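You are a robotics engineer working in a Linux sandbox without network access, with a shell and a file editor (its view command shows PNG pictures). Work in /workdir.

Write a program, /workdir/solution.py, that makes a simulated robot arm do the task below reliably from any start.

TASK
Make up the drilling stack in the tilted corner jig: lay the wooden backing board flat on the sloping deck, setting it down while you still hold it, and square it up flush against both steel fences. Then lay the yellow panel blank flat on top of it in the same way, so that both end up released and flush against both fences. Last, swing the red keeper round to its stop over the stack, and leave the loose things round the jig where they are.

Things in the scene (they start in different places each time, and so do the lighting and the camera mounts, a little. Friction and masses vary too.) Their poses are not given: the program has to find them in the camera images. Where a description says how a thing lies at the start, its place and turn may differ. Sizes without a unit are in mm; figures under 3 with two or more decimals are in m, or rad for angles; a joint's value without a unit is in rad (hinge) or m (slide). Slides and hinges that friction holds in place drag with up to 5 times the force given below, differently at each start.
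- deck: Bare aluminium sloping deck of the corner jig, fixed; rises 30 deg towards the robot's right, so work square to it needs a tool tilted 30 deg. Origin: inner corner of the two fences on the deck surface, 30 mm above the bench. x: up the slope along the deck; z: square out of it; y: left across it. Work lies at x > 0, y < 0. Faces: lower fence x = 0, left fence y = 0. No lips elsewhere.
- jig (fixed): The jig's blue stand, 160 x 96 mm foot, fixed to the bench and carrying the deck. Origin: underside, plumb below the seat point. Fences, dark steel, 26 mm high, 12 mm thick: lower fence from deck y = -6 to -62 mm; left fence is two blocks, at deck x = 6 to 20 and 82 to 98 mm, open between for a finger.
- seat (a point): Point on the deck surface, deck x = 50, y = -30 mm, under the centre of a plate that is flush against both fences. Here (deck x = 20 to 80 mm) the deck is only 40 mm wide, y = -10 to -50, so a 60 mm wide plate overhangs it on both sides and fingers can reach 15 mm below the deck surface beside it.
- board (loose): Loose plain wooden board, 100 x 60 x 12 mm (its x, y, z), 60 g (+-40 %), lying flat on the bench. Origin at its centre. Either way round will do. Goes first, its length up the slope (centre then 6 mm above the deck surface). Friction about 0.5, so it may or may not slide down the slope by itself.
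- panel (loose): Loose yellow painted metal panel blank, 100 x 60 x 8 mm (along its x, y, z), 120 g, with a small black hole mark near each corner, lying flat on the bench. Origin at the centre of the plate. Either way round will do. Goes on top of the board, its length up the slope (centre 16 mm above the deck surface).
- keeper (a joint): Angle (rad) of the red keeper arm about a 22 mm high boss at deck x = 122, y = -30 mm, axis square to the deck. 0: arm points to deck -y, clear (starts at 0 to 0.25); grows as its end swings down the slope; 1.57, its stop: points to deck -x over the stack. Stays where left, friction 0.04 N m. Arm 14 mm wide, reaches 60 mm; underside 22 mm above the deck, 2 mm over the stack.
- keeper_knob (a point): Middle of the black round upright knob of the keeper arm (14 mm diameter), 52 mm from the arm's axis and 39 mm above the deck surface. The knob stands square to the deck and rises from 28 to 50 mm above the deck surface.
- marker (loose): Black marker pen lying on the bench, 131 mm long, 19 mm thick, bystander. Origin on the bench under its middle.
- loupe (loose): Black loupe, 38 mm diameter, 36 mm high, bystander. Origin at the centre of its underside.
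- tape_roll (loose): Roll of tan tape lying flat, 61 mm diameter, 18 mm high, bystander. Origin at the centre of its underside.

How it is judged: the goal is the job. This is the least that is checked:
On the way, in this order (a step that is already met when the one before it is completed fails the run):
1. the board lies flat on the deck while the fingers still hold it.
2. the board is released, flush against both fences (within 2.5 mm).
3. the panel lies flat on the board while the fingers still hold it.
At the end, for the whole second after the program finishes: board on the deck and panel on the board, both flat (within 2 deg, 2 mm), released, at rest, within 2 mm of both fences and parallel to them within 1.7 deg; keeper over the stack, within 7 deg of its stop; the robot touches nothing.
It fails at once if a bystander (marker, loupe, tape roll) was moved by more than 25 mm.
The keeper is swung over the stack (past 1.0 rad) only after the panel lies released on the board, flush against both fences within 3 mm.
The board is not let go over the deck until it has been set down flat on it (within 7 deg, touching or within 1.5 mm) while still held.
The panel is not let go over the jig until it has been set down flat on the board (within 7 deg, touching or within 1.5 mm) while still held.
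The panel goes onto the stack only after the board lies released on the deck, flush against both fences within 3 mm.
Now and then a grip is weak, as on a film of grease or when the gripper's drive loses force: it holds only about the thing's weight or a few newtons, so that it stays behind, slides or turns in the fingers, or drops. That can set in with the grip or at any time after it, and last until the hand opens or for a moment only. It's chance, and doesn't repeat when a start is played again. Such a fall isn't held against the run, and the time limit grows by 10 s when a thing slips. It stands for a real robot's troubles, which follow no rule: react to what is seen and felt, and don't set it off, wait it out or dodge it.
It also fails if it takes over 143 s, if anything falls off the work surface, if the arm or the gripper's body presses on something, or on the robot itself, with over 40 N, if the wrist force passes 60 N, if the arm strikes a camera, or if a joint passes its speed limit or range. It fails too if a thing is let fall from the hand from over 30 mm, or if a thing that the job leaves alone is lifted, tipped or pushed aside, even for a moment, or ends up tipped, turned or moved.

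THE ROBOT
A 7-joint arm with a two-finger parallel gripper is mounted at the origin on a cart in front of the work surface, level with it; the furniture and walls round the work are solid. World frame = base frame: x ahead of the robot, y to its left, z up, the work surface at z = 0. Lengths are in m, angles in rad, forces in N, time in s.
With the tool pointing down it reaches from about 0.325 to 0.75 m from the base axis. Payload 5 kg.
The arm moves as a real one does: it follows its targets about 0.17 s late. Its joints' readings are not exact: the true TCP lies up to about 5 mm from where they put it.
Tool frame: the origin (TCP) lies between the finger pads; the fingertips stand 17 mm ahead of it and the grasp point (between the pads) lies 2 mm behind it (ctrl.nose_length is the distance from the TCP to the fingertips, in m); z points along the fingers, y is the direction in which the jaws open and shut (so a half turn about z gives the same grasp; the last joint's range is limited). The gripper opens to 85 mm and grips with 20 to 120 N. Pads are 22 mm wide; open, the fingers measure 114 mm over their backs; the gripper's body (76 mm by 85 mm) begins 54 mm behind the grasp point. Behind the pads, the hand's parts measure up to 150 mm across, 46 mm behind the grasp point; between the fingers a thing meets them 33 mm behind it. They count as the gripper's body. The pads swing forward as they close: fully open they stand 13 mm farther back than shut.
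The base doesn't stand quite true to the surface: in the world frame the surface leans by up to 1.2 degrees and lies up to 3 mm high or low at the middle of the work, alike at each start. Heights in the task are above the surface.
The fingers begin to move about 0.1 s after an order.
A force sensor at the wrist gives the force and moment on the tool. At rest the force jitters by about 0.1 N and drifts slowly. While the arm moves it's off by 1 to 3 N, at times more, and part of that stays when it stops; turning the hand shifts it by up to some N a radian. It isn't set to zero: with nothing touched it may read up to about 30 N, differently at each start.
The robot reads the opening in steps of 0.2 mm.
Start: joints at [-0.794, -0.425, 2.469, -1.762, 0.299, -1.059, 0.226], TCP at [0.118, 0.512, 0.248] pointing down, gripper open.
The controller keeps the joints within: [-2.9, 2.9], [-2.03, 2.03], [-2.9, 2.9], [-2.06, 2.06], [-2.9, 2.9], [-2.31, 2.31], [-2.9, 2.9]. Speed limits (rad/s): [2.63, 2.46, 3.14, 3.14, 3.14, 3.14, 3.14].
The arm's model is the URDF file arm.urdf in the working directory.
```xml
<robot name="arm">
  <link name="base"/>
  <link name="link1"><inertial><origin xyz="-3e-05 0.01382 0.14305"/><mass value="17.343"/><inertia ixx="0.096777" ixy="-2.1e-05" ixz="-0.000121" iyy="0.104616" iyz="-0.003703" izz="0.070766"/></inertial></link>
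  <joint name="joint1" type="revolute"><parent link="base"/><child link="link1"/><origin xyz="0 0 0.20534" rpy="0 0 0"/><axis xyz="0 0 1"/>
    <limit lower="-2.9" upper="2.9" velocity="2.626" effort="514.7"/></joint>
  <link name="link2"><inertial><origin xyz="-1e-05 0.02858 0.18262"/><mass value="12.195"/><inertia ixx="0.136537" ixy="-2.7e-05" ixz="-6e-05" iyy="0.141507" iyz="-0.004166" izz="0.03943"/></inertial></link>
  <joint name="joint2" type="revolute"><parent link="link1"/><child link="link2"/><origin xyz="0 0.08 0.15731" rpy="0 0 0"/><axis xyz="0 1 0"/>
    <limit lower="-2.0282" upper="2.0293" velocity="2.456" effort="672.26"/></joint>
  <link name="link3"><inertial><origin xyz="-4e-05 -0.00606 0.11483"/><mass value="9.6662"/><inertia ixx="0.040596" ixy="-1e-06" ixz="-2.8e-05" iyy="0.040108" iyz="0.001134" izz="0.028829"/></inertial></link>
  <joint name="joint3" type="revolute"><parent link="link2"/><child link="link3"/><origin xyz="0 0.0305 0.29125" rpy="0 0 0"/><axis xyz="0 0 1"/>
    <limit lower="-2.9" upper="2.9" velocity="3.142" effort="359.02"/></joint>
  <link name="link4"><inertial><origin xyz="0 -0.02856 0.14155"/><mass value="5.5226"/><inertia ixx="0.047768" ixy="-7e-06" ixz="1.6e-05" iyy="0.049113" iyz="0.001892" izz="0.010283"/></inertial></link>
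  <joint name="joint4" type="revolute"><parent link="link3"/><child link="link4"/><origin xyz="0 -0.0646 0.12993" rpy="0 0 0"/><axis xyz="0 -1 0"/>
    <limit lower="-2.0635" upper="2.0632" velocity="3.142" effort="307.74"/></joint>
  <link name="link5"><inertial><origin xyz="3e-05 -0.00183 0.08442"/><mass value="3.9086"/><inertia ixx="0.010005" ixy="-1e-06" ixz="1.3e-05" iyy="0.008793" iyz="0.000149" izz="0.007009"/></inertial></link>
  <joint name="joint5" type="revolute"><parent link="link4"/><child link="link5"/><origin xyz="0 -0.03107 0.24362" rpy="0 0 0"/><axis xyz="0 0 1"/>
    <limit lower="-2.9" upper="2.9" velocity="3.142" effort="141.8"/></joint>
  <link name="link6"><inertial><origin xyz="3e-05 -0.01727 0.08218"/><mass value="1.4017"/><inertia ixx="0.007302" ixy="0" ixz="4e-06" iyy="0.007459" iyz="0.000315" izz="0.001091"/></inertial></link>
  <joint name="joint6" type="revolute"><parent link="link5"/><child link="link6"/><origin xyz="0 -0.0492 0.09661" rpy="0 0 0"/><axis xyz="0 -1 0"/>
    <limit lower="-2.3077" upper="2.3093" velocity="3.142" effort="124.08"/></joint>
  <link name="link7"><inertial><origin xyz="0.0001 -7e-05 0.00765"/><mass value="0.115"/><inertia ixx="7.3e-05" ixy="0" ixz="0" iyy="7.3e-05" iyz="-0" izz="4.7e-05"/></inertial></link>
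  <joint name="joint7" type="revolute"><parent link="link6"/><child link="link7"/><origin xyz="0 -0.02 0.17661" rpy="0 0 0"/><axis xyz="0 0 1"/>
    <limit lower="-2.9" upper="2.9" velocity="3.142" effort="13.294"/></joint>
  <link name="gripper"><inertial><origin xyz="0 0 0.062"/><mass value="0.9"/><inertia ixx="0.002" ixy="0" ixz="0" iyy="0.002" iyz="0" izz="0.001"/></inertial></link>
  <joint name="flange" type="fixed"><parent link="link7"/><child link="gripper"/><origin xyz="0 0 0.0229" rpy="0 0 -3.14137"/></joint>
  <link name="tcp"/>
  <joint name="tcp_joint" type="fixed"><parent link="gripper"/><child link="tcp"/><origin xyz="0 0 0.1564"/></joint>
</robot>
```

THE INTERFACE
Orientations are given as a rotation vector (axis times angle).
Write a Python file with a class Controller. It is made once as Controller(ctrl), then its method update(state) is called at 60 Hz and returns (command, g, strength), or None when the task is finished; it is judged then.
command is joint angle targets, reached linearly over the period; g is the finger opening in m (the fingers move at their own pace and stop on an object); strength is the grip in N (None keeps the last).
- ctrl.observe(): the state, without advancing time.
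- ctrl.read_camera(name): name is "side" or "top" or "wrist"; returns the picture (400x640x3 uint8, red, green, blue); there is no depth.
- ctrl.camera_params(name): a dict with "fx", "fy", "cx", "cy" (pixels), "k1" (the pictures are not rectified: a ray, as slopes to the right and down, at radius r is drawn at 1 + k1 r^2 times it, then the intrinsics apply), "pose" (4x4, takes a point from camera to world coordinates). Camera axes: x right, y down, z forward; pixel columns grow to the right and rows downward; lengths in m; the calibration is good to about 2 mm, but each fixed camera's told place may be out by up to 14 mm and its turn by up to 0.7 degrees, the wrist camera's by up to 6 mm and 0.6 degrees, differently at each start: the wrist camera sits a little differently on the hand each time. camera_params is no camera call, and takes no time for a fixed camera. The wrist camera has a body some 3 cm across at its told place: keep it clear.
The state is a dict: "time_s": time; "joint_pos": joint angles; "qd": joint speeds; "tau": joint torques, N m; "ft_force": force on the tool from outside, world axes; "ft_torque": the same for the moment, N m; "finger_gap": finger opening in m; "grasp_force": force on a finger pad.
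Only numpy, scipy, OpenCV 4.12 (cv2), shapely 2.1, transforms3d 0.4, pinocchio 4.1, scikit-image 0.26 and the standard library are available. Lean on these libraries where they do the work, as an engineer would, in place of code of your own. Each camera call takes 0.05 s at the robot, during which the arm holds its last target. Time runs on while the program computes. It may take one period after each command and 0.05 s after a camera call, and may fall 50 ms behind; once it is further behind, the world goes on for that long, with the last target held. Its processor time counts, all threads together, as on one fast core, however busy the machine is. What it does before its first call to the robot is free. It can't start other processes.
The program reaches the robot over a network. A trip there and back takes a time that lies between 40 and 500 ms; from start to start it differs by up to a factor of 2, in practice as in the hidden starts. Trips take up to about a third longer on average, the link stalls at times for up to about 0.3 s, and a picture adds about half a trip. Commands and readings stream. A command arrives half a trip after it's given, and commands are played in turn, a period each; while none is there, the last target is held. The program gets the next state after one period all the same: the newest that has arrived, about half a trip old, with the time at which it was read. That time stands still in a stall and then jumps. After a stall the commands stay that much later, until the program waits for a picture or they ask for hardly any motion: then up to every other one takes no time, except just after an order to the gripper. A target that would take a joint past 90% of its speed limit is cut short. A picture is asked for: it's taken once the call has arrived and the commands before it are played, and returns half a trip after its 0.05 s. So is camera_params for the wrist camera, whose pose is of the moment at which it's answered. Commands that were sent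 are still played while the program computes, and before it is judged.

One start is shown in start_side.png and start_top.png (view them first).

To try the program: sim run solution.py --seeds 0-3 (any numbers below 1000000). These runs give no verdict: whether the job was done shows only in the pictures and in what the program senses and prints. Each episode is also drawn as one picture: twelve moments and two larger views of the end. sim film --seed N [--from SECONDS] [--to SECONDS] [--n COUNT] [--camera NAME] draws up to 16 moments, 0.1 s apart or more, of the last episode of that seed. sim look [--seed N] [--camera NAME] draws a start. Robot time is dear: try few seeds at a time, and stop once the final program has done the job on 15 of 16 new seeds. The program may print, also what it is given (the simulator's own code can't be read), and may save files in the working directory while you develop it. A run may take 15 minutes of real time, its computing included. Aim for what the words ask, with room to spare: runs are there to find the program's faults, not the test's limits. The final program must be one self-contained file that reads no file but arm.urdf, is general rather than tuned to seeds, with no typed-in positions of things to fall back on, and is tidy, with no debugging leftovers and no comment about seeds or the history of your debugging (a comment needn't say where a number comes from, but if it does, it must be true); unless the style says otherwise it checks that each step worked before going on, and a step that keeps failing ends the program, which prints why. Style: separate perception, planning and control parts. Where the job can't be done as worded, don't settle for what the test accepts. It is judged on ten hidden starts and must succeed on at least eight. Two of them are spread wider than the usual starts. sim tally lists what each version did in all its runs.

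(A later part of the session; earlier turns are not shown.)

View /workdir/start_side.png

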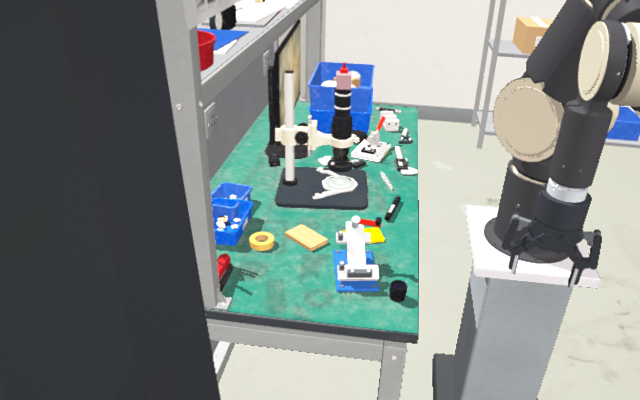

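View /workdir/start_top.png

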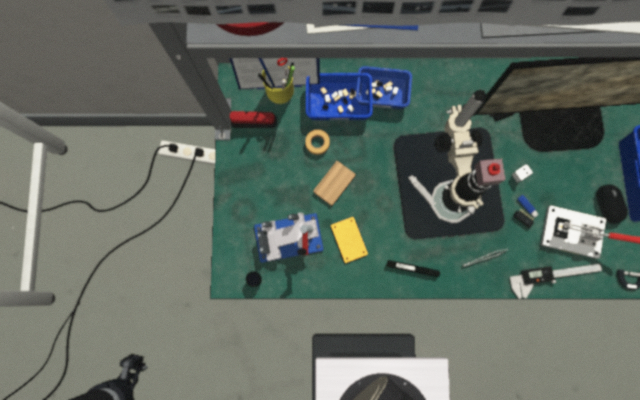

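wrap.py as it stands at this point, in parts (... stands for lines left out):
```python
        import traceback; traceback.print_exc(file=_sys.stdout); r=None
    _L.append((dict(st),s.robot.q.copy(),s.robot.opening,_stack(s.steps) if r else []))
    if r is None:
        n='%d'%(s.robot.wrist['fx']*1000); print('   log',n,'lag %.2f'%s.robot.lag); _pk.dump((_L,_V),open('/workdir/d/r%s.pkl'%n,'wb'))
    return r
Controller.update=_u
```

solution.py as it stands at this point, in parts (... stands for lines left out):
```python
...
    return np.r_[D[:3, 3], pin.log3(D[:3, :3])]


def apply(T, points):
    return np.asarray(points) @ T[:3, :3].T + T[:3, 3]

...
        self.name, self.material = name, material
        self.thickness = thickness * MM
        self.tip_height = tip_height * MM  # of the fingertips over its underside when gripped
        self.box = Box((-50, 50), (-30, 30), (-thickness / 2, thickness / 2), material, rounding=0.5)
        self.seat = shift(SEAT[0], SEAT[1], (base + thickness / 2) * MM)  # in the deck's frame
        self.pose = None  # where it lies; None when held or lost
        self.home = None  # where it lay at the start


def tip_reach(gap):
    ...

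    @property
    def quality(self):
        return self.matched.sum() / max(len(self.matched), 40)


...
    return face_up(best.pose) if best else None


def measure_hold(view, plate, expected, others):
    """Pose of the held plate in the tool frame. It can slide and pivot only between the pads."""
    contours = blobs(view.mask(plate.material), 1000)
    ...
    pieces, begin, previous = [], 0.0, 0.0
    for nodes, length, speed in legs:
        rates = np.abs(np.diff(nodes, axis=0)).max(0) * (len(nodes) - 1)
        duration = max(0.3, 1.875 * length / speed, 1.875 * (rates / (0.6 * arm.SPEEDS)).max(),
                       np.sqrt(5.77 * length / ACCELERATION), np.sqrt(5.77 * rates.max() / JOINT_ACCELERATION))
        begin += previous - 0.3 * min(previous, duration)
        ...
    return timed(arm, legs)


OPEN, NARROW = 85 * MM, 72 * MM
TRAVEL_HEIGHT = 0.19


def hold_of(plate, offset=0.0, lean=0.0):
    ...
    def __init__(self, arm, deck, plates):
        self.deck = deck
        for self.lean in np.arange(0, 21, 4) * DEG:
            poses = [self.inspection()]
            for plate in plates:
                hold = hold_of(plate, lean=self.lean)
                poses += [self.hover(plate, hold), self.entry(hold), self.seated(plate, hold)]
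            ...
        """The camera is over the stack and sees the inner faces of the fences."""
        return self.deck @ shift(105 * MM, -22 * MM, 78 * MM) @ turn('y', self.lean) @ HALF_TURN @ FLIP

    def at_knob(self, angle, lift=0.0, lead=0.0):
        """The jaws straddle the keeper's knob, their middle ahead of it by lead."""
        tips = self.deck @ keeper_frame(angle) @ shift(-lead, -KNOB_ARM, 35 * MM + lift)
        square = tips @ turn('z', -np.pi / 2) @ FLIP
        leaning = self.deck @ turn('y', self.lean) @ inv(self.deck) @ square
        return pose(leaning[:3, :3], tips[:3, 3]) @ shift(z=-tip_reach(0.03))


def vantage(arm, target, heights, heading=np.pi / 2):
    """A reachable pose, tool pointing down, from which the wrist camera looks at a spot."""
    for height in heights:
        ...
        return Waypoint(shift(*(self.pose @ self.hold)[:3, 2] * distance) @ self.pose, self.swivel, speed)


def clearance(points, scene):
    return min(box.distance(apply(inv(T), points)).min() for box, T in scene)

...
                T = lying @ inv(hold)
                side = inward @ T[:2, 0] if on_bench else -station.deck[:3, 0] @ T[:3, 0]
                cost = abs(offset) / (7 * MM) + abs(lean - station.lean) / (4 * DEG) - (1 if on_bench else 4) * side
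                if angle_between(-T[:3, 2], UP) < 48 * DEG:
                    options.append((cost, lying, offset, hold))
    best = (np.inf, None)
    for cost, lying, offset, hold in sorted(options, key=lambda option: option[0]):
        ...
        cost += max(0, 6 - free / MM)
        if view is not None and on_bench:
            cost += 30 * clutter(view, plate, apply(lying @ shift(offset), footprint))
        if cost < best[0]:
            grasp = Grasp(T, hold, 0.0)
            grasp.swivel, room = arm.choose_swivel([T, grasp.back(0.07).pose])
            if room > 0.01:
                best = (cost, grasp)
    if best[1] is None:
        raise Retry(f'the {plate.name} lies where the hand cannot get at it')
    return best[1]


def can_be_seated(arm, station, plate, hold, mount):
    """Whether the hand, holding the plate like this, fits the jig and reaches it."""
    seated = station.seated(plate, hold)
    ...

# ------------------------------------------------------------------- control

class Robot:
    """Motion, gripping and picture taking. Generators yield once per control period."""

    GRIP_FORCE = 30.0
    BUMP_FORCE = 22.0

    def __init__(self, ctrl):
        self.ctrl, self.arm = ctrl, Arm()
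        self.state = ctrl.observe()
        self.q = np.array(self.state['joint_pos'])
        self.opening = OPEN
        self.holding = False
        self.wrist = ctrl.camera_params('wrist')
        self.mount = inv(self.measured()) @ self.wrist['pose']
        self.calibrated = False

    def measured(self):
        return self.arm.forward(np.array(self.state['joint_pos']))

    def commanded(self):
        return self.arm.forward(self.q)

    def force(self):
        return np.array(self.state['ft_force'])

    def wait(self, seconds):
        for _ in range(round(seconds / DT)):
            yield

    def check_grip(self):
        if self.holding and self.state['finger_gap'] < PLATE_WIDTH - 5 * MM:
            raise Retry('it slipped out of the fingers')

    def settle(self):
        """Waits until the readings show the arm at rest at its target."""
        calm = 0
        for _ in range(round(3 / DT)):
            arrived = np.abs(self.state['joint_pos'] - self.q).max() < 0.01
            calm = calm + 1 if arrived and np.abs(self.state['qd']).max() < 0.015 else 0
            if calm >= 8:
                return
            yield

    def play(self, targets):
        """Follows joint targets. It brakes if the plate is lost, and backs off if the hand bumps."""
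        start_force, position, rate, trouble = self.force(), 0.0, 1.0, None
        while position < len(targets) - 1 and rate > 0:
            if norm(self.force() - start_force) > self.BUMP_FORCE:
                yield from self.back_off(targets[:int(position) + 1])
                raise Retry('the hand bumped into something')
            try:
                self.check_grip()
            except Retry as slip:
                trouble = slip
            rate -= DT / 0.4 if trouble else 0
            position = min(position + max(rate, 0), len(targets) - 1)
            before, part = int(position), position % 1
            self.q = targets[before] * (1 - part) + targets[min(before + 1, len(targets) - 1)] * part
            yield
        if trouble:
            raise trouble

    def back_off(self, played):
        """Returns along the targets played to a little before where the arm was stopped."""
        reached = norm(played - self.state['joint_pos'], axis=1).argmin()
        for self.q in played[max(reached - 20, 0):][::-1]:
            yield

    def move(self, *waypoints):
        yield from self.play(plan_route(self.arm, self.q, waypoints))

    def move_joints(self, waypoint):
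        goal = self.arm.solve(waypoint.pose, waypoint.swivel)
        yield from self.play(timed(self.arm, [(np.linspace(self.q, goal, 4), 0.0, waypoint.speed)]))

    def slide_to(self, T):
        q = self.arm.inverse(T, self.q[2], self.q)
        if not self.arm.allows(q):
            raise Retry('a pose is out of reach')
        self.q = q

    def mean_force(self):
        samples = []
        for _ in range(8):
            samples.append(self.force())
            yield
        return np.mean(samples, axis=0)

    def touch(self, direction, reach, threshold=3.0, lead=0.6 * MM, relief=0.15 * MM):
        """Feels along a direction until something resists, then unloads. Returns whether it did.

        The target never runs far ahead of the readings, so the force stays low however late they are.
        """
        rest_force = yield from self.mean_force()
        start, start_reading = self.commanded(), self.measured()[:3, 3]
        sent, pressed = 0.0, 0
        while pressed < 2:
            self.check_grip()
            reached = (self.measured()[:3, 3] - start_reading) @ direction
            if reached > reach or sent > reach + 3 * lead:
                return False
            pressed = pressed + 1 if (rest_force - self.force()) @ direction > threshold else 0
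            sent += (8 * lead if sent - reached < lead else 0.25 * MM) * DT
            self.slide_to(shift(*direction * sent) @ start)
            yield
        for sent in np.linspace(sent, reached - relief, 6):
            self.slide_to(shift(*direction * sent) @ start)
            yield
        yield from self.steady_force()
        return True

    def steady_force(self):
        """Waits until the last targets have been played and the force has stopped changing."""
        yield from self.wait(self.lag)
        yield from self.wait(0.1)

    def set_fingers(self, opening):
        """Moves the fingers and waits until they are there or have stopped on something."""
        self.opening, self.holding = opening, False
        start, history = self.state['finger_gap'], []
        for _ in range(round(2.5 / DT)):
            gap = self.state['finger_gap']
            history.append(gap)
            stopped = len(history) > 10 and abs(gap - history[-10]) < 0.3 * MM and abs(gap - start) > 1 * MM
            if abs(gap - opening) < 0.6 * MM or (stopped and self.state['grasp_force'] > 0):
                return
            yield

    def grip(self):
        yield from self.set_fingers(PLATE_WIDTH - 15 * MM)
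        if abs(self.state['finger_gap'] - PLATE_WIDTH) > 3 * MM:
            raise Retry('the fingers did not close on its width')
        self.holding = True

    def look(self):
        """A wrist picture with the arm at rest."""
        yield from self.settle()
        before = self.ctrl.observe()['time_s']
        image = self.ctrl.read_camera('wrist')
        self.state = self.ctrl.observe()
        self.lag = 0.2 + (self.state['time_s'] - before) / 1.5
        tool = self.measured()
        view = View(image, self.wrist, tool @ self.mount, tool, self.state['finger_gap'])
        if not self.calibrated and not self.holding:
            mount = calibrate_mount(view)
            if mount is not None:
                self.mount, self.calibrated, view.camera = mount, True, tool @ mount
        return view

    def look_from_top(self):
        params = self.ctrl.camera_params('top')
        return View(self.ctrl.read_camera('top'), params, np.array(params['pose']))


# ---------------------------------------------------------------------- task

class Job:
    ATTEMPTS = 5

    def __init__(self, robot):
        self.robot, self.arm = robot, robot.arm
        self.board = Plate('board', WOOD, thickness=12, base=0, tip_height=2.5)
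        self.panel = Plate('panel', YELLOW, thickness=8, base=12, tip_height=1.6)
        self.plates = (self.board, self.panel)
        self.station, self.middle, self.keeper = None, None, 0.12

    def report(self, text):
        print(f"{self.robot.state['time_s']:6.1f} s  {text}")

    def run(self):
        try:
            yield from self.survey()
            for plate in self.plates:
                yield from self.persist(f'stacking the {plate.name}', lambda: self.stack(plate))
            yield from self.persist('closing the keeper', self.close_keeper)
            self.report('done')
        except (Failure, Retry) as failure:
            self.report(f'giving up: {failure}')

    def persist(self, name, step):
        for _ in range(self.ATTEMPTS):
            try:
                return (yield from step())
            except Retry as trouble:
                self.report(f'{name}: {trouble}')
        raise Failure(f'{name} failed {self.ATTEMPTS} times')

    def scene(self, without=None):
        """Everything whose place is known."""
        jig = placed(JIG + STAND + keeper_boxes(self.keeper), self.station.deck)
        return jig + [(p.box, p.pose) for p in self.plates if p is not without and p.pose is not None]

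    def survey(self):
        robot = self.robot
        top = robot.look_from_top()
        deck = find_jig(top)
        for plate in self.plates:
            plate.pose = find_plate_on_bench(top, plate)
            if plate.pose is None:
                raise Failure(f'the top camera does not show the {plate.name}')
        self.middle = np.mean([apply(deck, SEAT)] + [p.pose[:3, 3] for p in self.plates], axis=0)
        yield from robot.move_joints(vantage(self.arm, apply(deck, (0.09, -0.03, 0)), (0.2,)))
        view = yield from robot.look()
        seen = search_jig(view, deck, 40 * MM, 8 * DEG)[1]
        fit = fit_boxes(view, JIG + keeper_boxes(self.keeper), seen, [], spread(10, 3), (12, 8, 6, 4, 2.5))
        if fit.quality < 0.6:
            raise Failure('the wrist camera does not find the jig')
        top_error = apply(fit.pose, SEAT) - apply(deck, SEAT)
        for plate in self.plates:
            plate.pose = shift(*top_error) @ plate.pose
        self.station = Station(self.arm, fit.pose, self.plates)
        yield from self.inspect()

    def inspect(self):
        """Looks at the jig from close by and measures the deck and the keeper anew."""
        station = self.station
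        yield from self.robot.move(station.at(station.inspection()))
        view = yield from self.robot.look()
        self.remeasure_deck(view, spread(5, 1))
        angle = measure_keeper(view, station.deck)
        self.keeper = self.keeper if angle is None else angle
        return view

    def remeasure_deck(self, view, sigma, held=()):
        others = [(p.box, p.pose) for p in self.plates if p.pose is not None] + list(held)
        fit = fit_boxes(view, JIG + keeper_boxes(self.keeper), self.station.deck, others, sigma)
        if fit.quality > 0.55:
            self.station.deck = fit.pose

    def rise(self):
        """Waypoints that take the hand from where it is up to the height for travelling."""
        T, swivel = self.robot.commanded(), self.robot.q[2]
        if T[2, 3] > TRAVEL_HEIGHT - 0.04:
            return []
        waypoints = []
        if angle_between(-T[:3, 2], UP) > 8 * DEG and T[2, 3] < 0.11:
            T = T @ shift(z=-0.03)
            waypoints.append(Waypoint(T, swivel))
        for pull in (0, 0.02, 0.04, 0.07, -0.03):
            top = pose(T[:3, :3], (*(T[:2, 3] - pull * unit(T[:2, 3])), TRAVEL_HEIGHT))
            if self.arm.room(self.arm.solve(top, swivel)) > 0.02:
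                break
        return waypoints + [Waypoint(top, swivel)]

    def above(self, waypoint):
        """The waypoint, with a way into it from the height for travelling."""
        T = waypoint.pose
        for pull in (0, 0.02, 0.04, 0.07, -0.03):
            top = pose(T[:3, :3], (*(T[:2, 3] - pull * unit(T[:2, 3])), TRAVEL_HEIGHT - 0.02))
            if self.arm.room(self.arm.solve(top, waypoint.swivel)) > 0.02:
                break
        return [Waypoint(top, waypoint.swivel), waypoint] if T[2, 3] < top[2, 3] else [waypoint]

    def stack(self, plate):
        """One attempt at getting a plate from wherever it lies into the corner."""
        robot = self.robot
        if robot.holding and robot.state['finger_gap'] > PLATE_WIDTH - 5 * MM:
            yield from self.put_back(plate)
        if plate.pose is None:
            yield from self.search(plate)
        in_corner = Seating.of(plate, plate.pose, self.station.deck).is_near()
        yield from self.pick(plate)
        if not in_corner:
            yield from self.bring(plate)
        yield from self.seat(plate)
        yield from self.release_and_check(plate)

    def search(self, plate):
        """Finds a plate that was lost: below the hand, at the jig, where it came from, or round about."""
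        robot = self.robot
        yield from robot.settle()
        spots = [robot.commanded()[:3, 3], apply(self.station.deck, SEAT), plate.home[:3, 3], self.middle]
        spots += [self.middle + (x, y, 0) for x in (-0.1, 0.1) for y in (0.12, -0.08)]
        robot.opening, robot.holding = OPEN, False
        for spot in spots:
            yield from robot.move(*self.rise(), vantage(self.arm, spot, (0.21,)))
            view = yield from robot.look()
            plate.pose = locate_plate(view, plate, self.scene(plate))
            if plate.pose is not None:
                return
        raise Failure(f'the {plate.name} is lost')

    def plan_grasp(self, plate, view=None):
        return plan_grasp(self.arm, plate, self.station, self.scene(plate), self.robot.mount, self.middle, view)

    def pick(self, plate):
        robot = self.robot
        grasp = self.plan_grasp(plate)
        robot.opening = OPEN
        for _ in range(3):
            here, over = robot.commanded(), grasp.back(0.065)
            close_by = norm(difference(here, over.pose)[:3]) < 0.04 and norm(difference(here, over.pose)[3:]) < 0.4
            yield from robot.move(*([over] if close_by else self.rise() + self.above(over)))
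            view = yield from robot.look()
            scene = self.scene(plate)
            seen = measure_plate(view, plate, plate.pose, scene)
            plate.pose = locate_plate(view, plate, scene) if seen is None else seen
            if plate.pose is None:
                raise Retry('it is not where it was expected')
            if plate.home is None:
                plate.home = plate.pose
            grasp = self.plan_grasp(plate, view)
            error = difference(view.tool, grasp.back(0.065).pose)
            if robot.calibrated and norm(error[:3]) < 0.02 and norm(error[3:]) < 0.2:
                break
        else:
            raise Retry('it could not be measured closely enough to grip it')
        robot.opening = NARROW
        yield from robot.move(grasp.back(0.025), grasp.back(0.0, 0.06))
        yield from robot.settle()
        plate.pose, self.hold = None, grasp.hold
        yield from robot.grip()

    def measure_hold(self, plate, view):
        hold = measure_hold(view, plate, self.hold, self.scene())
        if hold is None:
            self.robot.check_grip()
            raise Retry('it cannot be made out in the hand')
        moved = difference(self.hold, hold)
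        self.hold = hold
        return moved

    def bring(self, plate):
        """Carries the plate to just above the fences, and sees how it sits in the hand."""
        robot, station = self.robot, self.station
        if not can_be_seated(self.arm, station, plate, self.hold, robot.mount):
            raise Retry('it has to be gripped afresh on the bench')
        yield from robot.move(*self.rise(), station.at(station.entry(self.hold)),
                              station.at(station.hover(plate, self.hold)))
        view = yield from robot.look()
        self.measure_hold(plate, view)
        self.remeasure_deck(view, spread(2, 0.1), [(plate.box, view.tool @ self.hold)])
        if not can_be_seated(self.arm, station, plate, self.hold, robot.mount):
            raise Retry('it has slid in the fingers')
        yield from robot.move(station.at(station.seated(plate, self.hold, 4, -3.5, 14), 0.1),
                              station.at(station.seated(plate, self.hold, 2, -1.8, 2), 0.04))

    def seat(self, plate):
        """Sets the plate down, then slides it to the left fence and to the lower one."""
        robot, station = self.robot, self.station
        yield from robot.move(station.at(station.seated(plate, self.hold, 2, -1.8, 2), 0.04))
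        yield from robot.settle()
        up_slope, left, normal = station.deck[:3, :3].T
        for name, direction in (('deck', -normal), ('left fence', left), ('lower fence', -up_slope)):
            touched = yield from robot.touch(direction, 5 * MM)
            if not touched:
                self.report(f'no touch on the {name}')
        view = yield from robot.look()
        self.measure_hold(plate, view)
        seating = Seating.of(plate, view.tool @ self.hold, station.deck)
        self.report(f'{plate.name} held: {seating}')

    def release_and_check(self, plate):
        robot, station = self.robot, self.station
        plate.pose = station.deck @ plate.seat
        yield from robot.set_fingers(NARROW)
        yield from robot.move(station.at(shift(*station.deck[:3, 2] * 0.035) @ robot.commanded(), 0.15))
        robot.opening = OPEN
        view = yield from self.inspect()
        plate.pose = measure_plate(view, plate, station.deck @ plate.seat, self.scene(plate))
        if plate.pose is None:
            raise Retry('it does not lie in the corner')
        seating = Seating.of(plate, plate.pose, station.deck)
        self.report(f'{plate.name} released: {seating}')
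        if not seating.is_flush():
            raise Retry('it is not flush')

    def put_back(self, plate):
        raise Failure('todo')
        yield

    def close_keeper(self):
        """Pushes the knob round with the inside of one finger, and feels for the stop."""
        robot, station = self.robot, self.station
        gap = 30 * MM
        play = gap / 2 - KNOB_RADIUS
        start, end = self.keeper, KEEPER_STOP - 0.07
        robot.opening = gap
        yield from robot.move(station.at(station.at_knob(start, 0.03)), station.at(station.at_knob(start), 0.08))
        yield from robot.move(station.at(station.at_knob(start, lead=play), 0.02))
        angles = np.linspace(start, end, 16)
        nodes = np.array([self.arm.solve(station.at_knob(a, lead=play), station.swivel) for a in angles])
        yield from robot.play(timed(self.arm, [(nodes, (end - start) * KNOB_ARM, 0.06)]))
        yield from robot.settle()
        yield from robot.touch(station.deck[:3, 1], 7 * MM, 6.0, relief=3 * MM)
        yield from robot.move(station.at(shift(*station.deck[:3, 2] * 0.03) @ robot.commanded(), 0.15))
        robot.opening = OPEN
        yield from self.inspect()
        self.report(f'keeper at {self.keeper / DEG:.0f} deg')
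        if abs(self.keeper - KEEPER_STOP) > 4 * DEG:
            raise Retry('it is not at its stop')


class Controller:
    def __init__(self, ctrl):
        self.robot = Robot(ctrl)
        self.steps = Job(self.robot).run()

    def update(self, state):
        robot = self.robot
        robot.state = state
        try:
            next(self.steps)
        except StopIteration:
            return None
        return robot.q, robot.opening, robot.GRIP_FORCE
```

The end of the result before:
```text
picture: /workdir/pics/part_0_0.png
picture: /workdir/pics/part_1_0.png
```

View /workdir/pics/part_0_0.png

View /workdir/pics/part_1_0.png

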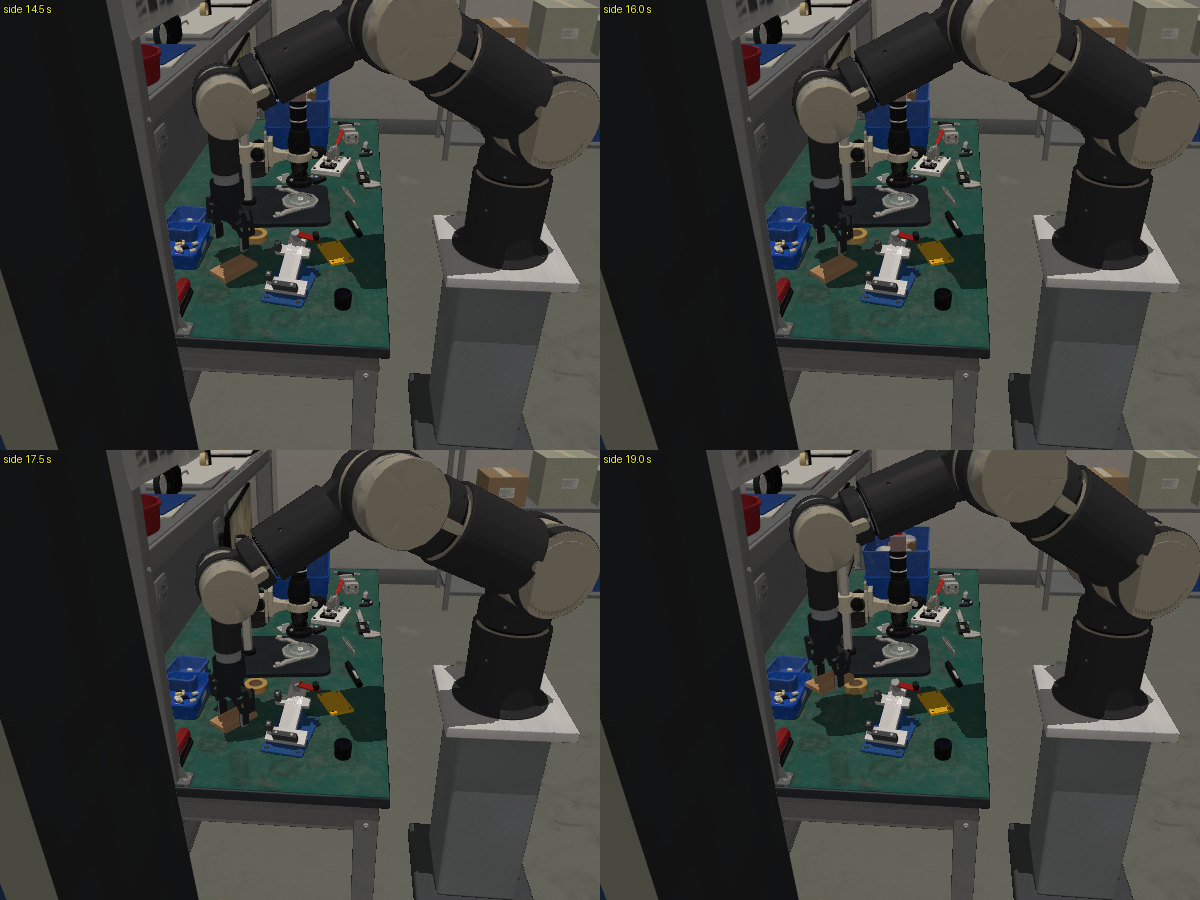

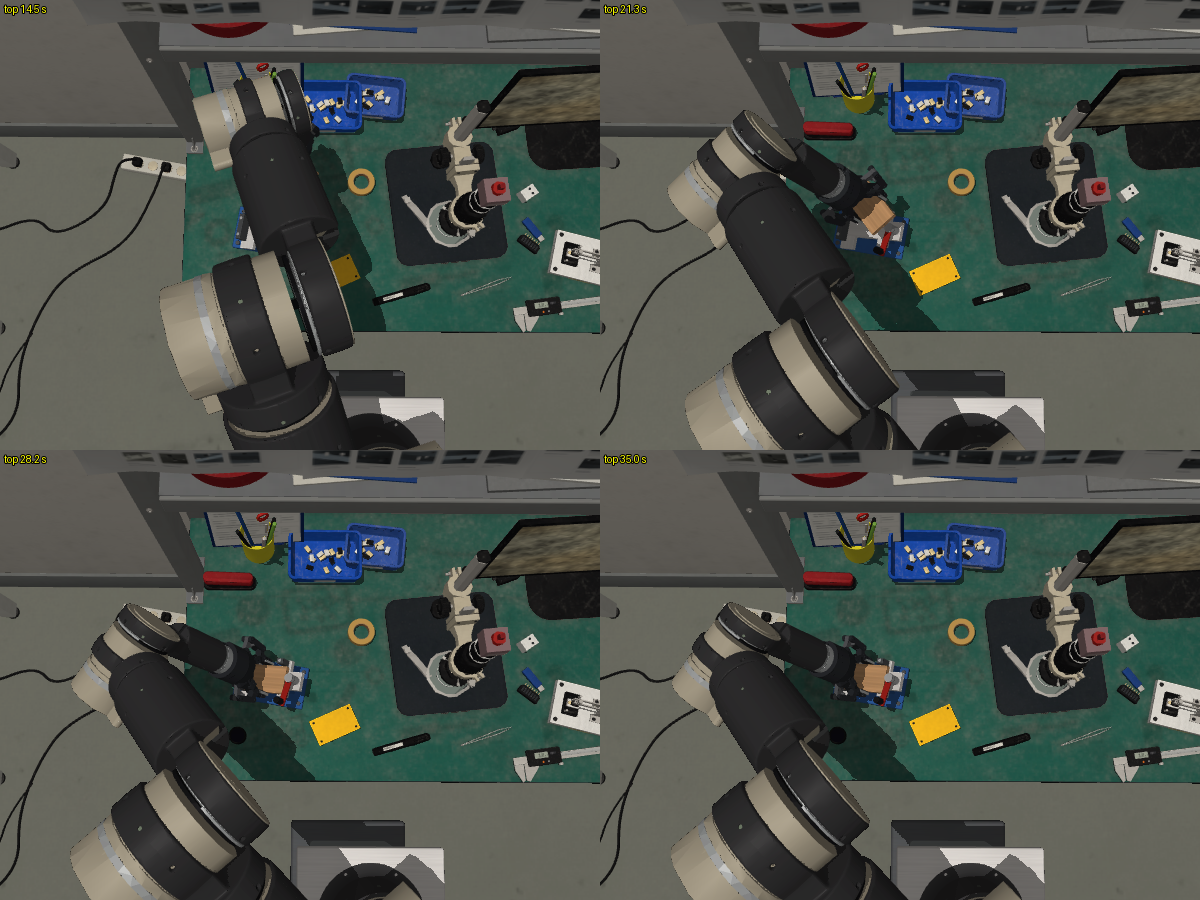

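```bash
cd /workdir; python - <<'E'
s=open('solution.py').read()
def rep(a,b):
    global s
    assert s.count(a)==1,(s.count(a),a); s=s.replace(a,b)
def between(a,b,new):
    global s
    i=s.index(a);j=s.index(b,i);s=s[:i]+new+s[j:]
rep("""        self.box = Box((-50, 50), (-30, 30), (-thickness / 2, thickness / 2), material, rounding=0.5)
""","""        seen = np.array([50, 30, thickness / 2]) - 0.15  # shaded edges make it look a little small
        self.box = Box(*zip(-seen, seen), material, rounding=0.8)
""")
rep("max(len(self.matched), 40)","max(len(self.matched), 24)")
rep("""        self.home = None  # where it lay at the start
""","""        self.home = None  # where it lay on the bench at the start
""")
between("def vantage(","def clearance(",'''def kept_back(T):
    """The pose, leaned about the TCP if need be to keep the wrist short of the shelf over the bench."""
    excess = apply(T, (0, 0, -WRIST_LENGTH))[0] - WRIST_AHEAD
    return pose((turn('y', -max(excess, 0) / WRIST_LENGTH) @ T)[:3, :3], T[:3, 3])


def overhead(arm, T, swivel):
    """A reachable waypoint at the height for travelling, as nearly over the pose as can be."""
    for pull in (0, 0.02, 0.04, 0.07, -0.03, -0.06):
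        top = kept_back(pose(T[:3, :3], (*(T[:2, 3] - pull * unit(T[:2, 3])), TRAVEL_HEIGHT)))
        if arm.room(arm.solve(top, swivel)) > 0:
            return Waypoint(top, swivel)
    top = kept_back(pose(T[:3, :3], (*T[:2, 3], TRAVEL_HEIGHT)))
    return Waypoint(top, arm.choose_swivel([top])[0])


def way_up(arm, T, swivel):
    """Waypoints from a pose to the height for travelling, first backing out along the tool."""
    if T[2, 3] > TRAVEL_HEIGHT - 0.015:
        return []
    waypoints = []
    if T[2, 3] < 0.12 and (angle_between(-T[:3, 2], UP) > 8 * DEG or not np.allclose(kept_back(T), T)):
        T = kept_back(T @ shift(z=-0.035))
        waypoints.append(Waypoint(T, swivel))
    return waypoints + [overhead(arm, T, swivel)]


def vantage(arm, target, heading=np.pi / 2):
    """A reachable waypoint, tool pointing down, from which the wrist camera looks at a spot."""
    for pull in (0, 0.03, -0.04, 0.06, -0.08, 0.1, 0.15):
        for yaw in (heading, np.pi / 2):
            T = kept_back(shift(*(target[:2] - pull * unit(target[:2])), TRAVEL_HEIGHT + 0.01) @ turn('z', yaw) @ FLIP)
            swivel, room = arm.choose_swivel([T])
            if room > 0.03:
                return Waypoint(T, swivel)
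    raise Retry('no view of the spot can be reached')


@dataclass
class Grasp:
    """The tool's pose, the plate's pose in the tool frame, and the swivel to do it with."""
    pose: np.ndarray
    hold: np.ndarray
    swivel: float = 0.0

    def at(self, back=0.0, speed=0.4):
        """The waypoint backed off square to the plate."""
        T = shift(*(self.pose @ self.hold)[:3, 2] * back) @ self.pose
        return Waypoint(kept_back(T) if back > 0.02 else T, self.swivel, speed)

    def reachable(self, arm):
        self.swivel, room = arm.choose_swivel([self.pose, self.at(LOOK_BACK).pose])
        return room > 0.01


''')
rep("TRAVEL_HEIGHT = 0.19\n","""TRAVEL_HEIGHT = 0.19  # of the TCP: a held plate then clears the top of the jig
LOOK_BACK = 0.065  # how far from a grasp the plate is measured
WRIST_LENGTH, WRIST_AHEAD = 0.356, 0.66  # TCP to wrist, and how far ahead of the base the wrist may go
""")
rep("""        if cost < best[0]:
            grasp = Grasp(T, hold, 0.0)
            grasp.swivel, room = arm.choose_swivel([T, grasp.back(0.07).pose])
            if room > 0.01:
                best = (cost, grasp)
""","""        grasp = Grasp(T, hold)
        if cost < best[0] and grasp.reachable(arm):
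            best = (cost, grasp)
""")
rep("""                if angle_between(-T[:3, 2], UP) < 48 * DEG:
""","""                cost += max(0, apply(T, (0, 0, -WRIST_LENGTH))[0] - WRIST_AHEAD - 0.02) / (2 * MM)
                if angle_between(-T[:3, 2], UP) < 48 * DEG:
""")
rep("def can_be_seated(",'''def plan_put_back(arm, plate, hold, scene, mount):
    """A pose in which the held plate, or else the hand, just touches the bench at the plate's home."""
    hand = hand_points(NARROW, mount)
    pitch = np.arcsin(np.clip(hold[2, 0], -1, 1))
    level = hold @ turn('y', np.clip(pitch, -35 * DEG, 35 * DEG) - pitch)
    level = pose(level[:3, :3], hold[:3, 3])
    for lying in (plate.home, plate.home @ HALF_TURN):
        T = lying @ inv(level)
        lowest = apply(inv(lying) @ T, np.vstack([hand, apply(hold, plate.box.corners())]))[:, 2].min()
        grasp = Grasp(shift(*lying[:3, 2] * -(lowest + plate.thickness / 2)) @ T, level)
        if clearance(apply(grasp.pose, hand), scene) > 2 * MM and grasp.reachable(arm):
            return grasp
    raise Failure(f'the {plate.name} sits badly in the hand and cannot be put down')


def can_be_seated(''')
rep("""            poses = [self.inspection()]
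""","""            poses = [self.inspection(), self.at_knob(0), self.at_knob(KEEPER_STOP, 0.03)]
""")
between("    def at_knob(","def kept_back",'''    def at_knob(self, angle, lift=0.0, lead=0.0):
        """The jaws straddle the keeper's knob, their middle ahead of it by lead. The hand turns less than the arm."""
        knob = self.deck @ keeper_frame(angle) @ shift(0, -KNOB_ARM, 35 * MM + lift)
        tips = knob @ turn('z', 0.25 * (angle - KEEPER_STOP)) @ shift(-lead)
        leaning = self.deck @ turn('y', self.lean) @ inv(self.deck) @ tips @ turn('z', -np.pi / 2) @ FLIP
        return pose(leaning[:3, :3], tips[:3, 3]) @ shift(z=-tip_reach(KNOB_GAP))


''')
rep("OPEN, NARROW = 85 * MM, 72 * MM","OPEN, NARROW, KNOB_GAP = 85 * MM, 72 * MM, 30 * MM")
rep("0.6 * arm.SPEEDS","0.72 * arm.SPEEDS")
between("class Robot:","class Controller:",'''class Robot:
    """Motion, gripping and picture taking. Generators yield once per control period."""

    GRIP_FORCE = 30.0
    BUMP_FORCE = 22.0

    def __init__(self, ctrl):
        self.ctrl, self.arm = ctrl, Arm()
        self.state = ctrl.observe()
        self.q = np.array(self.state['joint_pos'])
        self.opening, self.holding = OPEN, False
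        self.lost_at = None  # where the hand was when it last lost a plate
        self.force_zero = np.array(self.state['ft_force'])
        self.wrist = ctrl.camera_params('wrist')
        self.mount, self.calibrated = inv(self.measured()) @ self.wrist['pose'], False

    def measured(self):
        return self.arm.forward(np.array(self.state['joint_pos']))

    def commanded(self):
        return self.arm.forward(self.q)

    def force(self):
        return self.state['ft_force'] - self.force_zero

    def zero_force(self):
        """Takes the present force as zero. The hand must be touching nothing."""
        samples = []
        for _ in range(6):
            samples.append(self.state['ft_force'])
            yield
        self.force_zero = np.mean(samples, axis=0)

    def lost_grip(self):
        """True once, when the fingers close on nothing where they held a plate."""
        if self.holding and self.state['finger_gap'] < PLATE_WIDTH - 5 * MM:
            self.holding, self.lost_at = False, self.measured()
            return True
        return False

    def check_grip(self):
        if self.lost_grip():
            raise Retry('it slipped out of the fingers')

    def settle(self):
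        """Waits until the readings show the arm at rest at its target."""
        calm_since = self.state['time_s']
        for _ in range(round(3 / DT)):
            self.check_grip()
            if np.abs(self.state['joint_pos'] - self.q).max() > 0.01 or np.abs(self.state['qd']).max() > 0.015:
                calm_since = None
            elif calm_since is None:
                calm_since = self.state['time_s']
            elif self.state['time_s'] - calm_since > 0.12:
                return
            yield

    def play(self, targets):
        """Follows joint targets. It brakes if the plate is lost, and backs off if the hand bumps."""
        limit = max(self.BUMP_FORCE, norm(self.force()) + 12)
        last, position, rate, braking = len(targets) - 1, 0.0, 1.0, False
        while position < last and rate > 0:
            if norm(self.force()) > limit:
                yield from self.back_off(targets[:int(position) + 1])
                raise Retry('the hand bumped into something')
            braking = braking or self.lost_grip()
            rate -= DT / 0.4 if braking else 0
            position = min(position + max(rate, 0), last)
            before, part = int(position), position % 1
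            self.q = targets[before] * (1 - part) + targets[min(before + 1, last)] * part
            yield
        if braking:
            raise Retry('it slipped out of the fingers')

    def back_off(self, played):
        """Returns to a target played a little before the one at which the arm was stopped."""
        reached = norm(played - self.state['joint_pos'], axis=1).argmin()
        for q in timed(self.arm, [(np.linspace(self.q, played[max(reached - 15, 0)], 4), 0.0, 1.0)]):
            self.q = q
            yield

    def move(self, *waypoints):
        yield from self.play(plan_route(self.arm, self.q, waypoints))

    def travel(self, *waypoints):
        """Goes to the waypoints by way of the height for travelling."""
        yield from self.move(*way_up(self.arm, self.commanded(), self.q[2]), *waypoints)

    def move_joints(self, waypoint):
        goal = self.arm.solve(waypoint.pose, waypoint.swivel)
        yield from self.play(timed(self.arm, [(np.linspace(self.q, goal, 4), 0.0, waypoint.speed)]))

    def slide_to(self, T):
        q = self.arm.inverse(T, self.q[2], self.q)
        if not self.arm.allows(q):
            raise Retry('a pose is out of reach')
        self.q = q

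    def touch(self, direction, reach, relief, threshold=3.0, lead=0.65 * MM):
        """Feels along a direction until something resists, then eases off by relief. Returns whether it did.

        The target never runs far ahead of the readings, so the force stays low however late they are.
        Resistance that friction on the surfaces already touched could account for doesn't count.
        """
        start, sent, pressed = self.commanded(), 0.0, 0
        while pressed < 2:
            self.check_grip()
            reached = (self.measured() - start)[:3, 3] @ direction
            if reached > reach or sent > reach + 3 * lead:
                return False
            resistance = -self.force() @ direction
            sideways = norm(self.force() + resistance * direction)
            pressed = pressed + 1 if resistance > threshold + 0.8 * min(sideways, 15) else 0
            sent += (8 * lead if sent - reached < lead else 0.3 * MM) * DT
            self.slide_to(shift(*direction * sent) @ start)
            yield
        for sent in np.linspace(sent, reached - relief, 6):
            self.slide_to(shift(*direction * sent) @ start)
            yield
        return True

    def set_fingers(self, opening):
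        """Moves the fingers and waits until they are there or have stopped on something."""
        self.opening, self.holding = opening, False
        start, history = self.state['finger_gap'], {}
        for _ in range(round(2.5 / DT)):
            gap = history[self.state['time_s']] = self.state['finger_gap']
            recent = list(history.values())[-8:]
            stopped = len(recent) == 8 and np.ptp(recent) < 0.3 * MM and abs(gap - start) > 1 * MM
            if abs(gap - opening) < 0.6 * MM or stopped:
                return
            yield

    def grip(self):
        yield from self.set_fingers(PLATE_WIDTH - 15 * MM)
        self.lost_at = self.measured()
        if abs(self.state['finger_gap'] - PLATE_WIDTH) > 3 * MM:
            yield from self.set_fingers(NARROW)
            raise Retry('the fingers did not close on its width')
        self.holding = True

    def look(self):
        """A wrist picture with the arm at rest. The first clear one of the open hand calibrates the camera."""
        yield from self.settle()
        image = self.ctrl.read_camera('wrist')
        self.state = self.ctrl.observe()
        tool = self.measured()
        view = View(image, self.wrist, tool @ self.mount, tool, self.state['finger_gap'])
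        if not self.calibrated and not self.holding:
            mount = calibrate_mount(view)
            if mount is not None:
                self.mount, self.calibrated, view.camera = mount, True, tool @ mount
        return view

    def look_from_top(self):
        params = self.ctrl.camera_params('top')
        return View(self.ctrl.read_camera('top'), params, np.array(params['pose']))


# ---------------------------------------------------------------------- task

class Job:
    ATTEMPTS = 6
    STAND_OFF = (1.3, -1.3, 1.3)  # mm from the seat at which feeling begins

    def __init__(self, robot):
        self.robot, self.arm = robot, robot.arm
        self.board = Plate('board', WOOD, thickness=12, base=0, tip_height=2.5)
        self.panel = Plate('panel', YELLOW, thickness=8, base=12, tip_height=1.6)
        self.plates = (self.board, self.panel)
        self.station = None
        self.middle = None  # of the jig and the two plates as they lay at the start
        self.keeper = 0.12  # the middle of its starting range, until it has been measured
        self.hold = None  # pose of the held plate in the tool frame

    def report(self, text):
        print(f"{self.robot.state['time_s']:6.1f} s  {text}")

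    def run(self):
        try:
            yield from self.survey()
            for plate in self.plates:
                yield from self.persist(f'stacking the {plate.name}', lambda: self.stack(plate))
            yield from self.persist('closing the keeper', self.close_keeper)
            self.report('done')
        except (Failure, Retry) as failure:
            self.report(f'giving up: {failure}')

    def persist(self, name, step):
        for _ in range(self.ATTEMPTS):
            try:
                return (yield from step())
            except Retry as trouble:
                self.report(f'{name}: {trouble}')
        raise Failure(f'{name} failed {self.ATTEMPTS} times')

    def lying_plates(self, without=None):
        return [(p.box, p.pose) for p in self.plates if p is not without and p.pose is not None]

    def scene(self, without=None):
        """Everything whose place is known."""
        return placed(JIG + STAND + keeper_boxes(self.keeper), self.station.deck) + self.lying_plates(without)

    def survey(self):
        """Finds the jig and the plates roughly from above, then the jig exactly."""
        robot = self.robot
        top = robot.look_from_top()
        deck = find_jig(top)
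        for plate in self.plates:
            plate.pose = find_plate_on_bench(top, plate)
            if plate.pose is None:
                raise Failure(f'the top camera does not show the {plate.name}')
        self.middle = np.mean([apply(deck, SEAT)] + [p.pose[:3, 3] for p in self.plates], axis=0)
        yield from robot.move_joints(vantage(self.arm, apply(deck, (0.08, -0.03, 0))))
        view = yield from robot.look()
        seen = search_jig(view, deck, 40 * MM, 8 * DEG)[1]
        fit = fit_boxes(view, JIG + keeper_boxes(self.keeper), seen, [], spread(10, 3), (12, 8, 6, 4, 2.5))
        if fit.quality < 0.6:
            raise Failure('the wrist camera does not find the jig')
        top_error = apply(fit.pose, SEAT) - apply(deck, SEAT)
        for plate in self.plates:
            plate.pose = shift(*top_error) @ plate.pose
        self.station = Station(self.arm, fit.pose, self.plates)
        yield from self.inspect()

    def inspect(self, lift=0.0):
        """Lifts the hand off the deck, looks at the jig from close by and measures deck and keeper anew."""
        robot, station = self.robot, self.station
        clear = [station.at(shift(*station.deck[:3, 2] * lift) @ robot.commanded(), 0.15)] if lift else []
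        yield from robot.move(*clear, station.at(station.inspection()))
        yield from robot.set_fingers(OPEN)
        view = yield from robot.look()
        self.remeasure_deck(view, spread(5, 1))
        angle = measure_keeper(view, station.deck)
        self.keeper = self.keeper if angle is None else angle
        return view

    def remeasure_deck(self, view, sigma, held=()):
        others = self.lying_plates() + list(held)
        fit = fit_boxes(view, JIG + keeper_boxes(self.keeper), self.station.deck, others, sigma)
        if fit.quality > 0.55:
            self.station.deck = fit.pose

    def stack(self, plate):
        """One attempt at getting a plate from wherever it is into the corner."""
        if self.robot.holding:
            yield from self.put_back(plate)
        if plate.pose is None:
            yield from self.search(plate)
        yield from self.pick(plate)
        if not can_be_seated(self.arm, self.station, plate, self.hold, self.robot.mount):
            raise Retry('it has to be gripped afresh on the bench')
        if not Seating.of(plate, self.robot.commanded() @ self.hold, self.station.deck).is_near():
            yield from self.bring(plate)
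        yield from self.seat(plate)
        yield from self.release(plate)

    def search(self, plate):
        """Finds a lost plate: where it left the hand, at the jig, or anywhere round about."""
        robot = self.robot
        heading = np.arctan2(robot.commanded()[1, 0], robot.commanded()[0, 0])
        spots = [(robot.lost_at[:3, 3], heading), (apply(self.station.deck, SEAT), np.pi / 2), (self.middle, 0.0)]
        spots += [(self.middle + (x, y, 0), np.pi / 2) for x, y in ((0.1, -0.08), (-0.1, -0.08), (-0.1, 0.2), (0.1, 0.2))]
        robot.opening = NARROW
        for spot, heading in spots:
            for _ in range(2):
                yield from robot.travel(vantage(self.arm, spot, heading))
                view = yield from robot.look()
                plate.pose = locate_plate(view, plate, self.scene(plate))
                if plate.pose is not None and in_full_view(view, plate, plate.pose):
                    return
                spot = glimpse(view, plate) if plate.pose is None else plate.pose[:3, 3]
                if spot is None:
                    break
            if plate.pose is not None:
                return
        raise Failure(f'the {plate.name} is lost')

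    def plan_grasp(self, plate, view=None):
        return plan_grasp(self.arm, plate, self.station, self.scene(plate), self.robot.mount, self.middle, view)

    def pick(self, plate):
        """Measures the plate from just above it, and grips it."""
        robot = self.robot
        grasp = self.plan_grasp(plate)
        robot.opening = NARROW
        for _ in range(3):
            over = grasp.at(LOOK_BACK)
            if is_close(robot.commanded(), over.pose, 0.07, 0.4):
                yield from robot.move(over)
            else:
                yield from robot.travel(overhead(self.arm, over.pose, over.swivel), over)
            view = yield from robot.look()
            seen = measure_plate(view, plate, plate.pose, self.scene(plate))
            plate.pose = locate_plate(view, plate, self.scene(plate)) if seen is None else seen
            if plate.pose is None:
                robot.lost_at = view.tool
                raise Retry('it is not where it was expected')
            grasp = self.plan_grasp(plate, view)
            if robot.calibrated and is_close(view.tool, grasp.at(LOOK_BACK).pose, 0.02, 0.2):
                break
        else:
            raise Retry('it could not be measured closely enough to grip it')
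        if plate.home is None:
            plate.home = grasp.pose @ grasp.hold
        yield from robot.zero_force()
        yield from robot.move(grasp.at(0.025), grasp.at(0.0, 0.055))
        yield from robot.settle()
        plate.pose, self.hold = None, grasp.hold
        yield from robot.grip()

    def remeasure_hold(self, plate, view):
        hold = measure_hold(view, plate, self.hold, self.scene())
        self.robot.check_grip()
        if hold is not None:
            self.hold = hold
        return hold is not None

    def bring(self, plate):
        """Carries the plate to just above the fences, sees how it sits in the hand and lowers it between them."""
        robot, station = self.robot, self.station
        yield from robot.travel(station.at(station.entry(self.hold)), station.at(station.hover(plate, self.hold)))
        view = yield from robot.look()
        if not self.remeasure_hold(plate, view):
            raise Retry('it cannot be made out in the hand')
        self.remeasure_deck(view, spread(2, 0.1), [(plate.box, view.tool @ self.hold)])
        if not can_be_seated(self.arm, station, plate, self.hold, robot.mount):
            raise Retry('it has slid too far in the fingers')
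        yield from robot.zero_force()

    def seat(self, plate):
        """Sets the plate down and slides it to the lower fence and then to the left one."""
        robot, station = self.robot, self.station
        up_slope, left, normal = station.deck[:3, :3].T
        for _ in range(2):
            height = Seating.of(plate, robot.commanded() @ self.hold, station.deck).height
            route = [station.at(station.seated(plate, self.hold, 4, -3.5, 14), 0.1)] if height > 15 * MM else []
            yield from robot.move(*route, station.at(station.seated(plate, self.hold, *self.STAND_OFF), 0.035))
            yield from robot.settle()
            if norm(robot.force()) < 3:
                yield from robot.zero_force()
            set_down = yield from robot.touch(-normal, 4 * MM, relief=0.2 * MM)
            yield from robot.touch(-up_slope, 4 * MM, relief=0.1 * MM)
            yield from robot.touch(left, 4 * MM, relief=0.1 * MM)
            view = yield from robot.look()
            seen = self.remeasure_hold(plate, view)
            seating = Seating.of(plate, view.tool @ self.hold, station.deck)
            self.report(f'{plate.name} set down: {seating}')
            if seating.is_flat() and (seen or set_down):
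                return
            if not seen or not can_be_seated(self.arm, station, plate, self.hold, robot.mount):
                break
        raise Retry('it does not lie flat')

    def release(self, plate):
        """Lets go, and checks that the plate lies flush."""
        robot, station = self.robot, self.station
        robot.lost_at = robot.measured()
        yield from robot.set_fingers(NARROW)
        plate.pose = station.deck @ plate.seat
        view = yield from self.inspect(lift=0.035)
        seen = measure_plate(view, plate, station.deck @ plate.seat, self.scene(plate))
        plate.pose = locate_plate(view, plate, self.scene(plate)) if seen is None else seen
        if plate.pose is None:
            raise Retry('it does not lie in the corner')
        seating = Seating.of(plate, plate.pose, station.deck)
        self.report(f'{plate.name} released: {seating}')
        if not seating.is_flush():
            raise Retry('it is not flush')

    def put_back(self, plate):
        """Sets a badly held plate down on the bench where it came from."""
        robot = self.robot
        yield from robot.travel(overhead(self.arm, robot.commanded(), robot.q[2]))
        view = yield from robot.look()
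        margin = 5 * MM if self.remeasure_hold(plate, view) else 25 * MM
        down = plan_put_back(self.arm, plate, self.hold, self.scene(), robot.mount)
        yield from robot.move(overhead(self.arm, down.pose, down.swivel), down.at(0.04), down.at(margin, 0.06))
        yield from robot.settle()
        yield from robot.zero_force()
        yield from robot.touch(-plate.home[:3, 2], margin + 5 * MM, relief=0.3 * MM, lead=0.9 * MM)
        yield from robot.set_fingers(NARROW)
        yield from robot.move(down.at(LOOK_BACK, 0.15))
        plate.pose = plate.home

    def close_keeper(self):
        try:
            yield from self.push_keeper()
        finally:
            pass
        yield from self.inspect(lift=0.03)
        self.report(f'keeper at {self.keeper / DEG:.0f} deg')
        if abs(self.keeper - KEEPER_STOP) > 4 * DEG:
            raise Retry('it is not at its stop')

    def push_keeper(self):
        """Pushes the knob round with the inside of one finger, and feels for the stop."""
        robot, station = self.robot, self.station
        lead = KNOB_GAP / 2 - KNOB_RADIUS
        start, end = self.keeper, max(self.keeper, KEEPER_STOP - 0.05)
        robot.opening = KNOB_GAP
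        yield from robot.zero_force()
        yield from robot.move(station.at(station.at_knob(start, 0.03)), station.at(station.at_knob(start), 0.08))
        arc = [self.arm.solve(station.at_knob(angle, lead=lead), station.swivel) for angle in np.linspace(start, end, 16)]
        if any(q is None for q in arc):
            raise Failure('the keeper is out of reach')
        yield from robot.play(timed(self.arm, [(np.linspace(robot.q, arc[0], 4), lead, 0.02),
                                               (np.array(arc), (end - start) * KNOB_ARM, 0.07)]))
        yield from robot.settle()
        yield from robot.touch(station.deck[:3, 1], 7 * MM, relief=2 * MM, threshold=8.0)


''')
rep("""        try:
            yield from self.push_keeper()
        finally:
            pass
""","""        try:
            yield from self.push_keeper()
        except Retry as trouble:
            self.report(f'pushing the keeper: {trouble}')
""")
rep("def measure_hold(",'''def in_full_view(view, plate, T):
    return view.sees(view.fingers(), apply(T, plate.box.corners())).all()


def glimpse(view, plate):
    """Roughly where the largest patch of a plate's colour is; None if there is none."""
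    contours = blobs(view.mask(plate.material), 1200)
    if not contours:
        return None
    spot = view.on_plane(max(contours, key=lambda c: cv2.contourArea(c.astype(np.float32))), shift(z=0.02)).mean(0)
    return np.r_[spot, 0] if within_reach(spot) else None


def measure_hold(''')
rep("def apply(T",'''def is_close(A, B, distance, angle):
    step = difference(A, B)
    return norm(step[:3]) < distance and norm(step[3:]) < angle


def apply(T''')
open('solution.py','w').write(s)
w=open('wrap.py').read().replace("'lag %.2f'%s.robot.lag","'lean',s.job.station.lean*57.3,'swivel',s.job.station.swivel,'jig',s.job.station.deck[:3,3]").replace("s.job","_J[0]")
w+='''
_J=[]
_ji=Job.__init__
def _j(s,r): _ji(s,r); _J.append(s)
Job.__init__=_j
_to=Robot.touch
def _t(s,d,*a,**k):
    t=s.state['time_s'];p=s.commanded()[:3,3];r=yield from _to(s,d,*a,**k)
    print('      touch',r,'%.2f mm %.1f s'%((s.measured()[:3,3]-p)@d*1e3,s.state['time_s']-t),_J[0].station.deck[:3,:3].T@s.force());return r
Robot.touch=_t
'''
open('wrap.py','w').write(w)
E
cat solution.py wrap.py > dev.py; sim run dev.py --seeds 0-1
```

```text
seed 0: ran (84.16 s, 1.58 s of it while the program computed)
  peaks (forces smoothed over 0.04 s; joint_speed as a share of its limit): {'wrist_N': 29.05, 'joint_speed': 0.7}
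  printed:
       mount [-2.87 -2.87  2.88  0.03  0.35  0.11]
          touch True 1.53 mm 1.8 s [ 1.46 -3.43 12.41]
          touch True 1.47 mm 1.9 s [6.21 0.25 0.7 ]
          touch True 1.47 mm 9.8 s [ 10.51 -12.42   2.88]
      37.6 s  board set down: gaps -0.1 and 0.1 mm, height 0.1 mm, tilt 0.4 deg, skew 0.1 deg
      40.9 s  board released: gaps -0.0 and 0.1 mm, height -0.0 mm, tilt 0.3 deg, skew 0.0 deg
          touch True 0.94 mm 1.1 s [ 1.41 -3.57 12.59]
          touch True 1.68 mm 2.0 s [ 5.19 -0.62  0.27]
          touch True 1.43 mm 10.0 s [  9.99 -12.38   2.76]
      67.9 s  panel set down: gaps -0.3 and 0.2 mm, height 0.7 mm, tilt 0.1 deg, skew 0.0 deg
      71.1 s  panel released: gaps -0.1 and 0.2 mm, height 0.5 mm, tilt 0.1 deg, skew -0.0 deg
          touch True 3.35 mm 3.4 s [ -1.48 -10.82   2.08]
      82.6 s  keeper at 90 deg
      82.6 s  done
       log 397070 lean 0.0 swivel -2.220446049250313e-16 jig [0.55 0.26 0.03]
seed 1: ran (99.13 s, 1.55 s of it while the program computed)
  peaks (forces smoothed over 0.04 s; joint_speed as a share of its limit): {'wrist_N': 34.29, 'joint_speed': 0.7}
  printed:
       mount [ 3.9  -1.76  1.82  0.02  0.06  0.17]
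          touch True 1.63 mm 2.3 s [-0.36 -1.36  7.03]
          touch True 1.51 mm 13.5 s [15.16 -1.91 15.71]
          touch True 1.49 mm 2.0 s [  2.72 -10.08   8.21]
      42.6 s  board set down: gaps 0.3 and 0.1 mm, height -0.4 mm, tilt 0.7 deg, skew 0.2 deg
      46.3 s  board released: gaps 0.0 and 0.1 mm, height -0.1 mm, tilt 0.2 deg, skew 0.1 deg
          touch True 1.00 mm 1.7 s [-0.44 -1.2   5.83]
          touch True 1.68 mm 15.0 s [15.19 -1.1  15.72]
          touch True 1.52 mm 2.6 s [  3.08 -11.93  10.42]
      80.7 s  panel set down: gaps 0.3 and -0.0 mm, height 0.5 mm, tilt 0.3 deg, skew -0.0 deg
      84.4 s  panel released: gaps -0.1 and 0.1 mm, height 0.3 mm, tilt 0.5 deg, skew 0.0 deg
          touch True 3.34 mm 4.6 s [ -1.57 -10.24   1.94]
      97.5 s  keeper at 90 deg
      97.5 s  done
       log 397070 lean 0.0 swivel -2.220446049250313e-16 jig [0.59 0.35 0.03]
seed 0 drawn, picture: /workdir/pics/film_5_0.png
seed 1 drawn, picture: /workdir/pics/film_5_1.png
2 run
```

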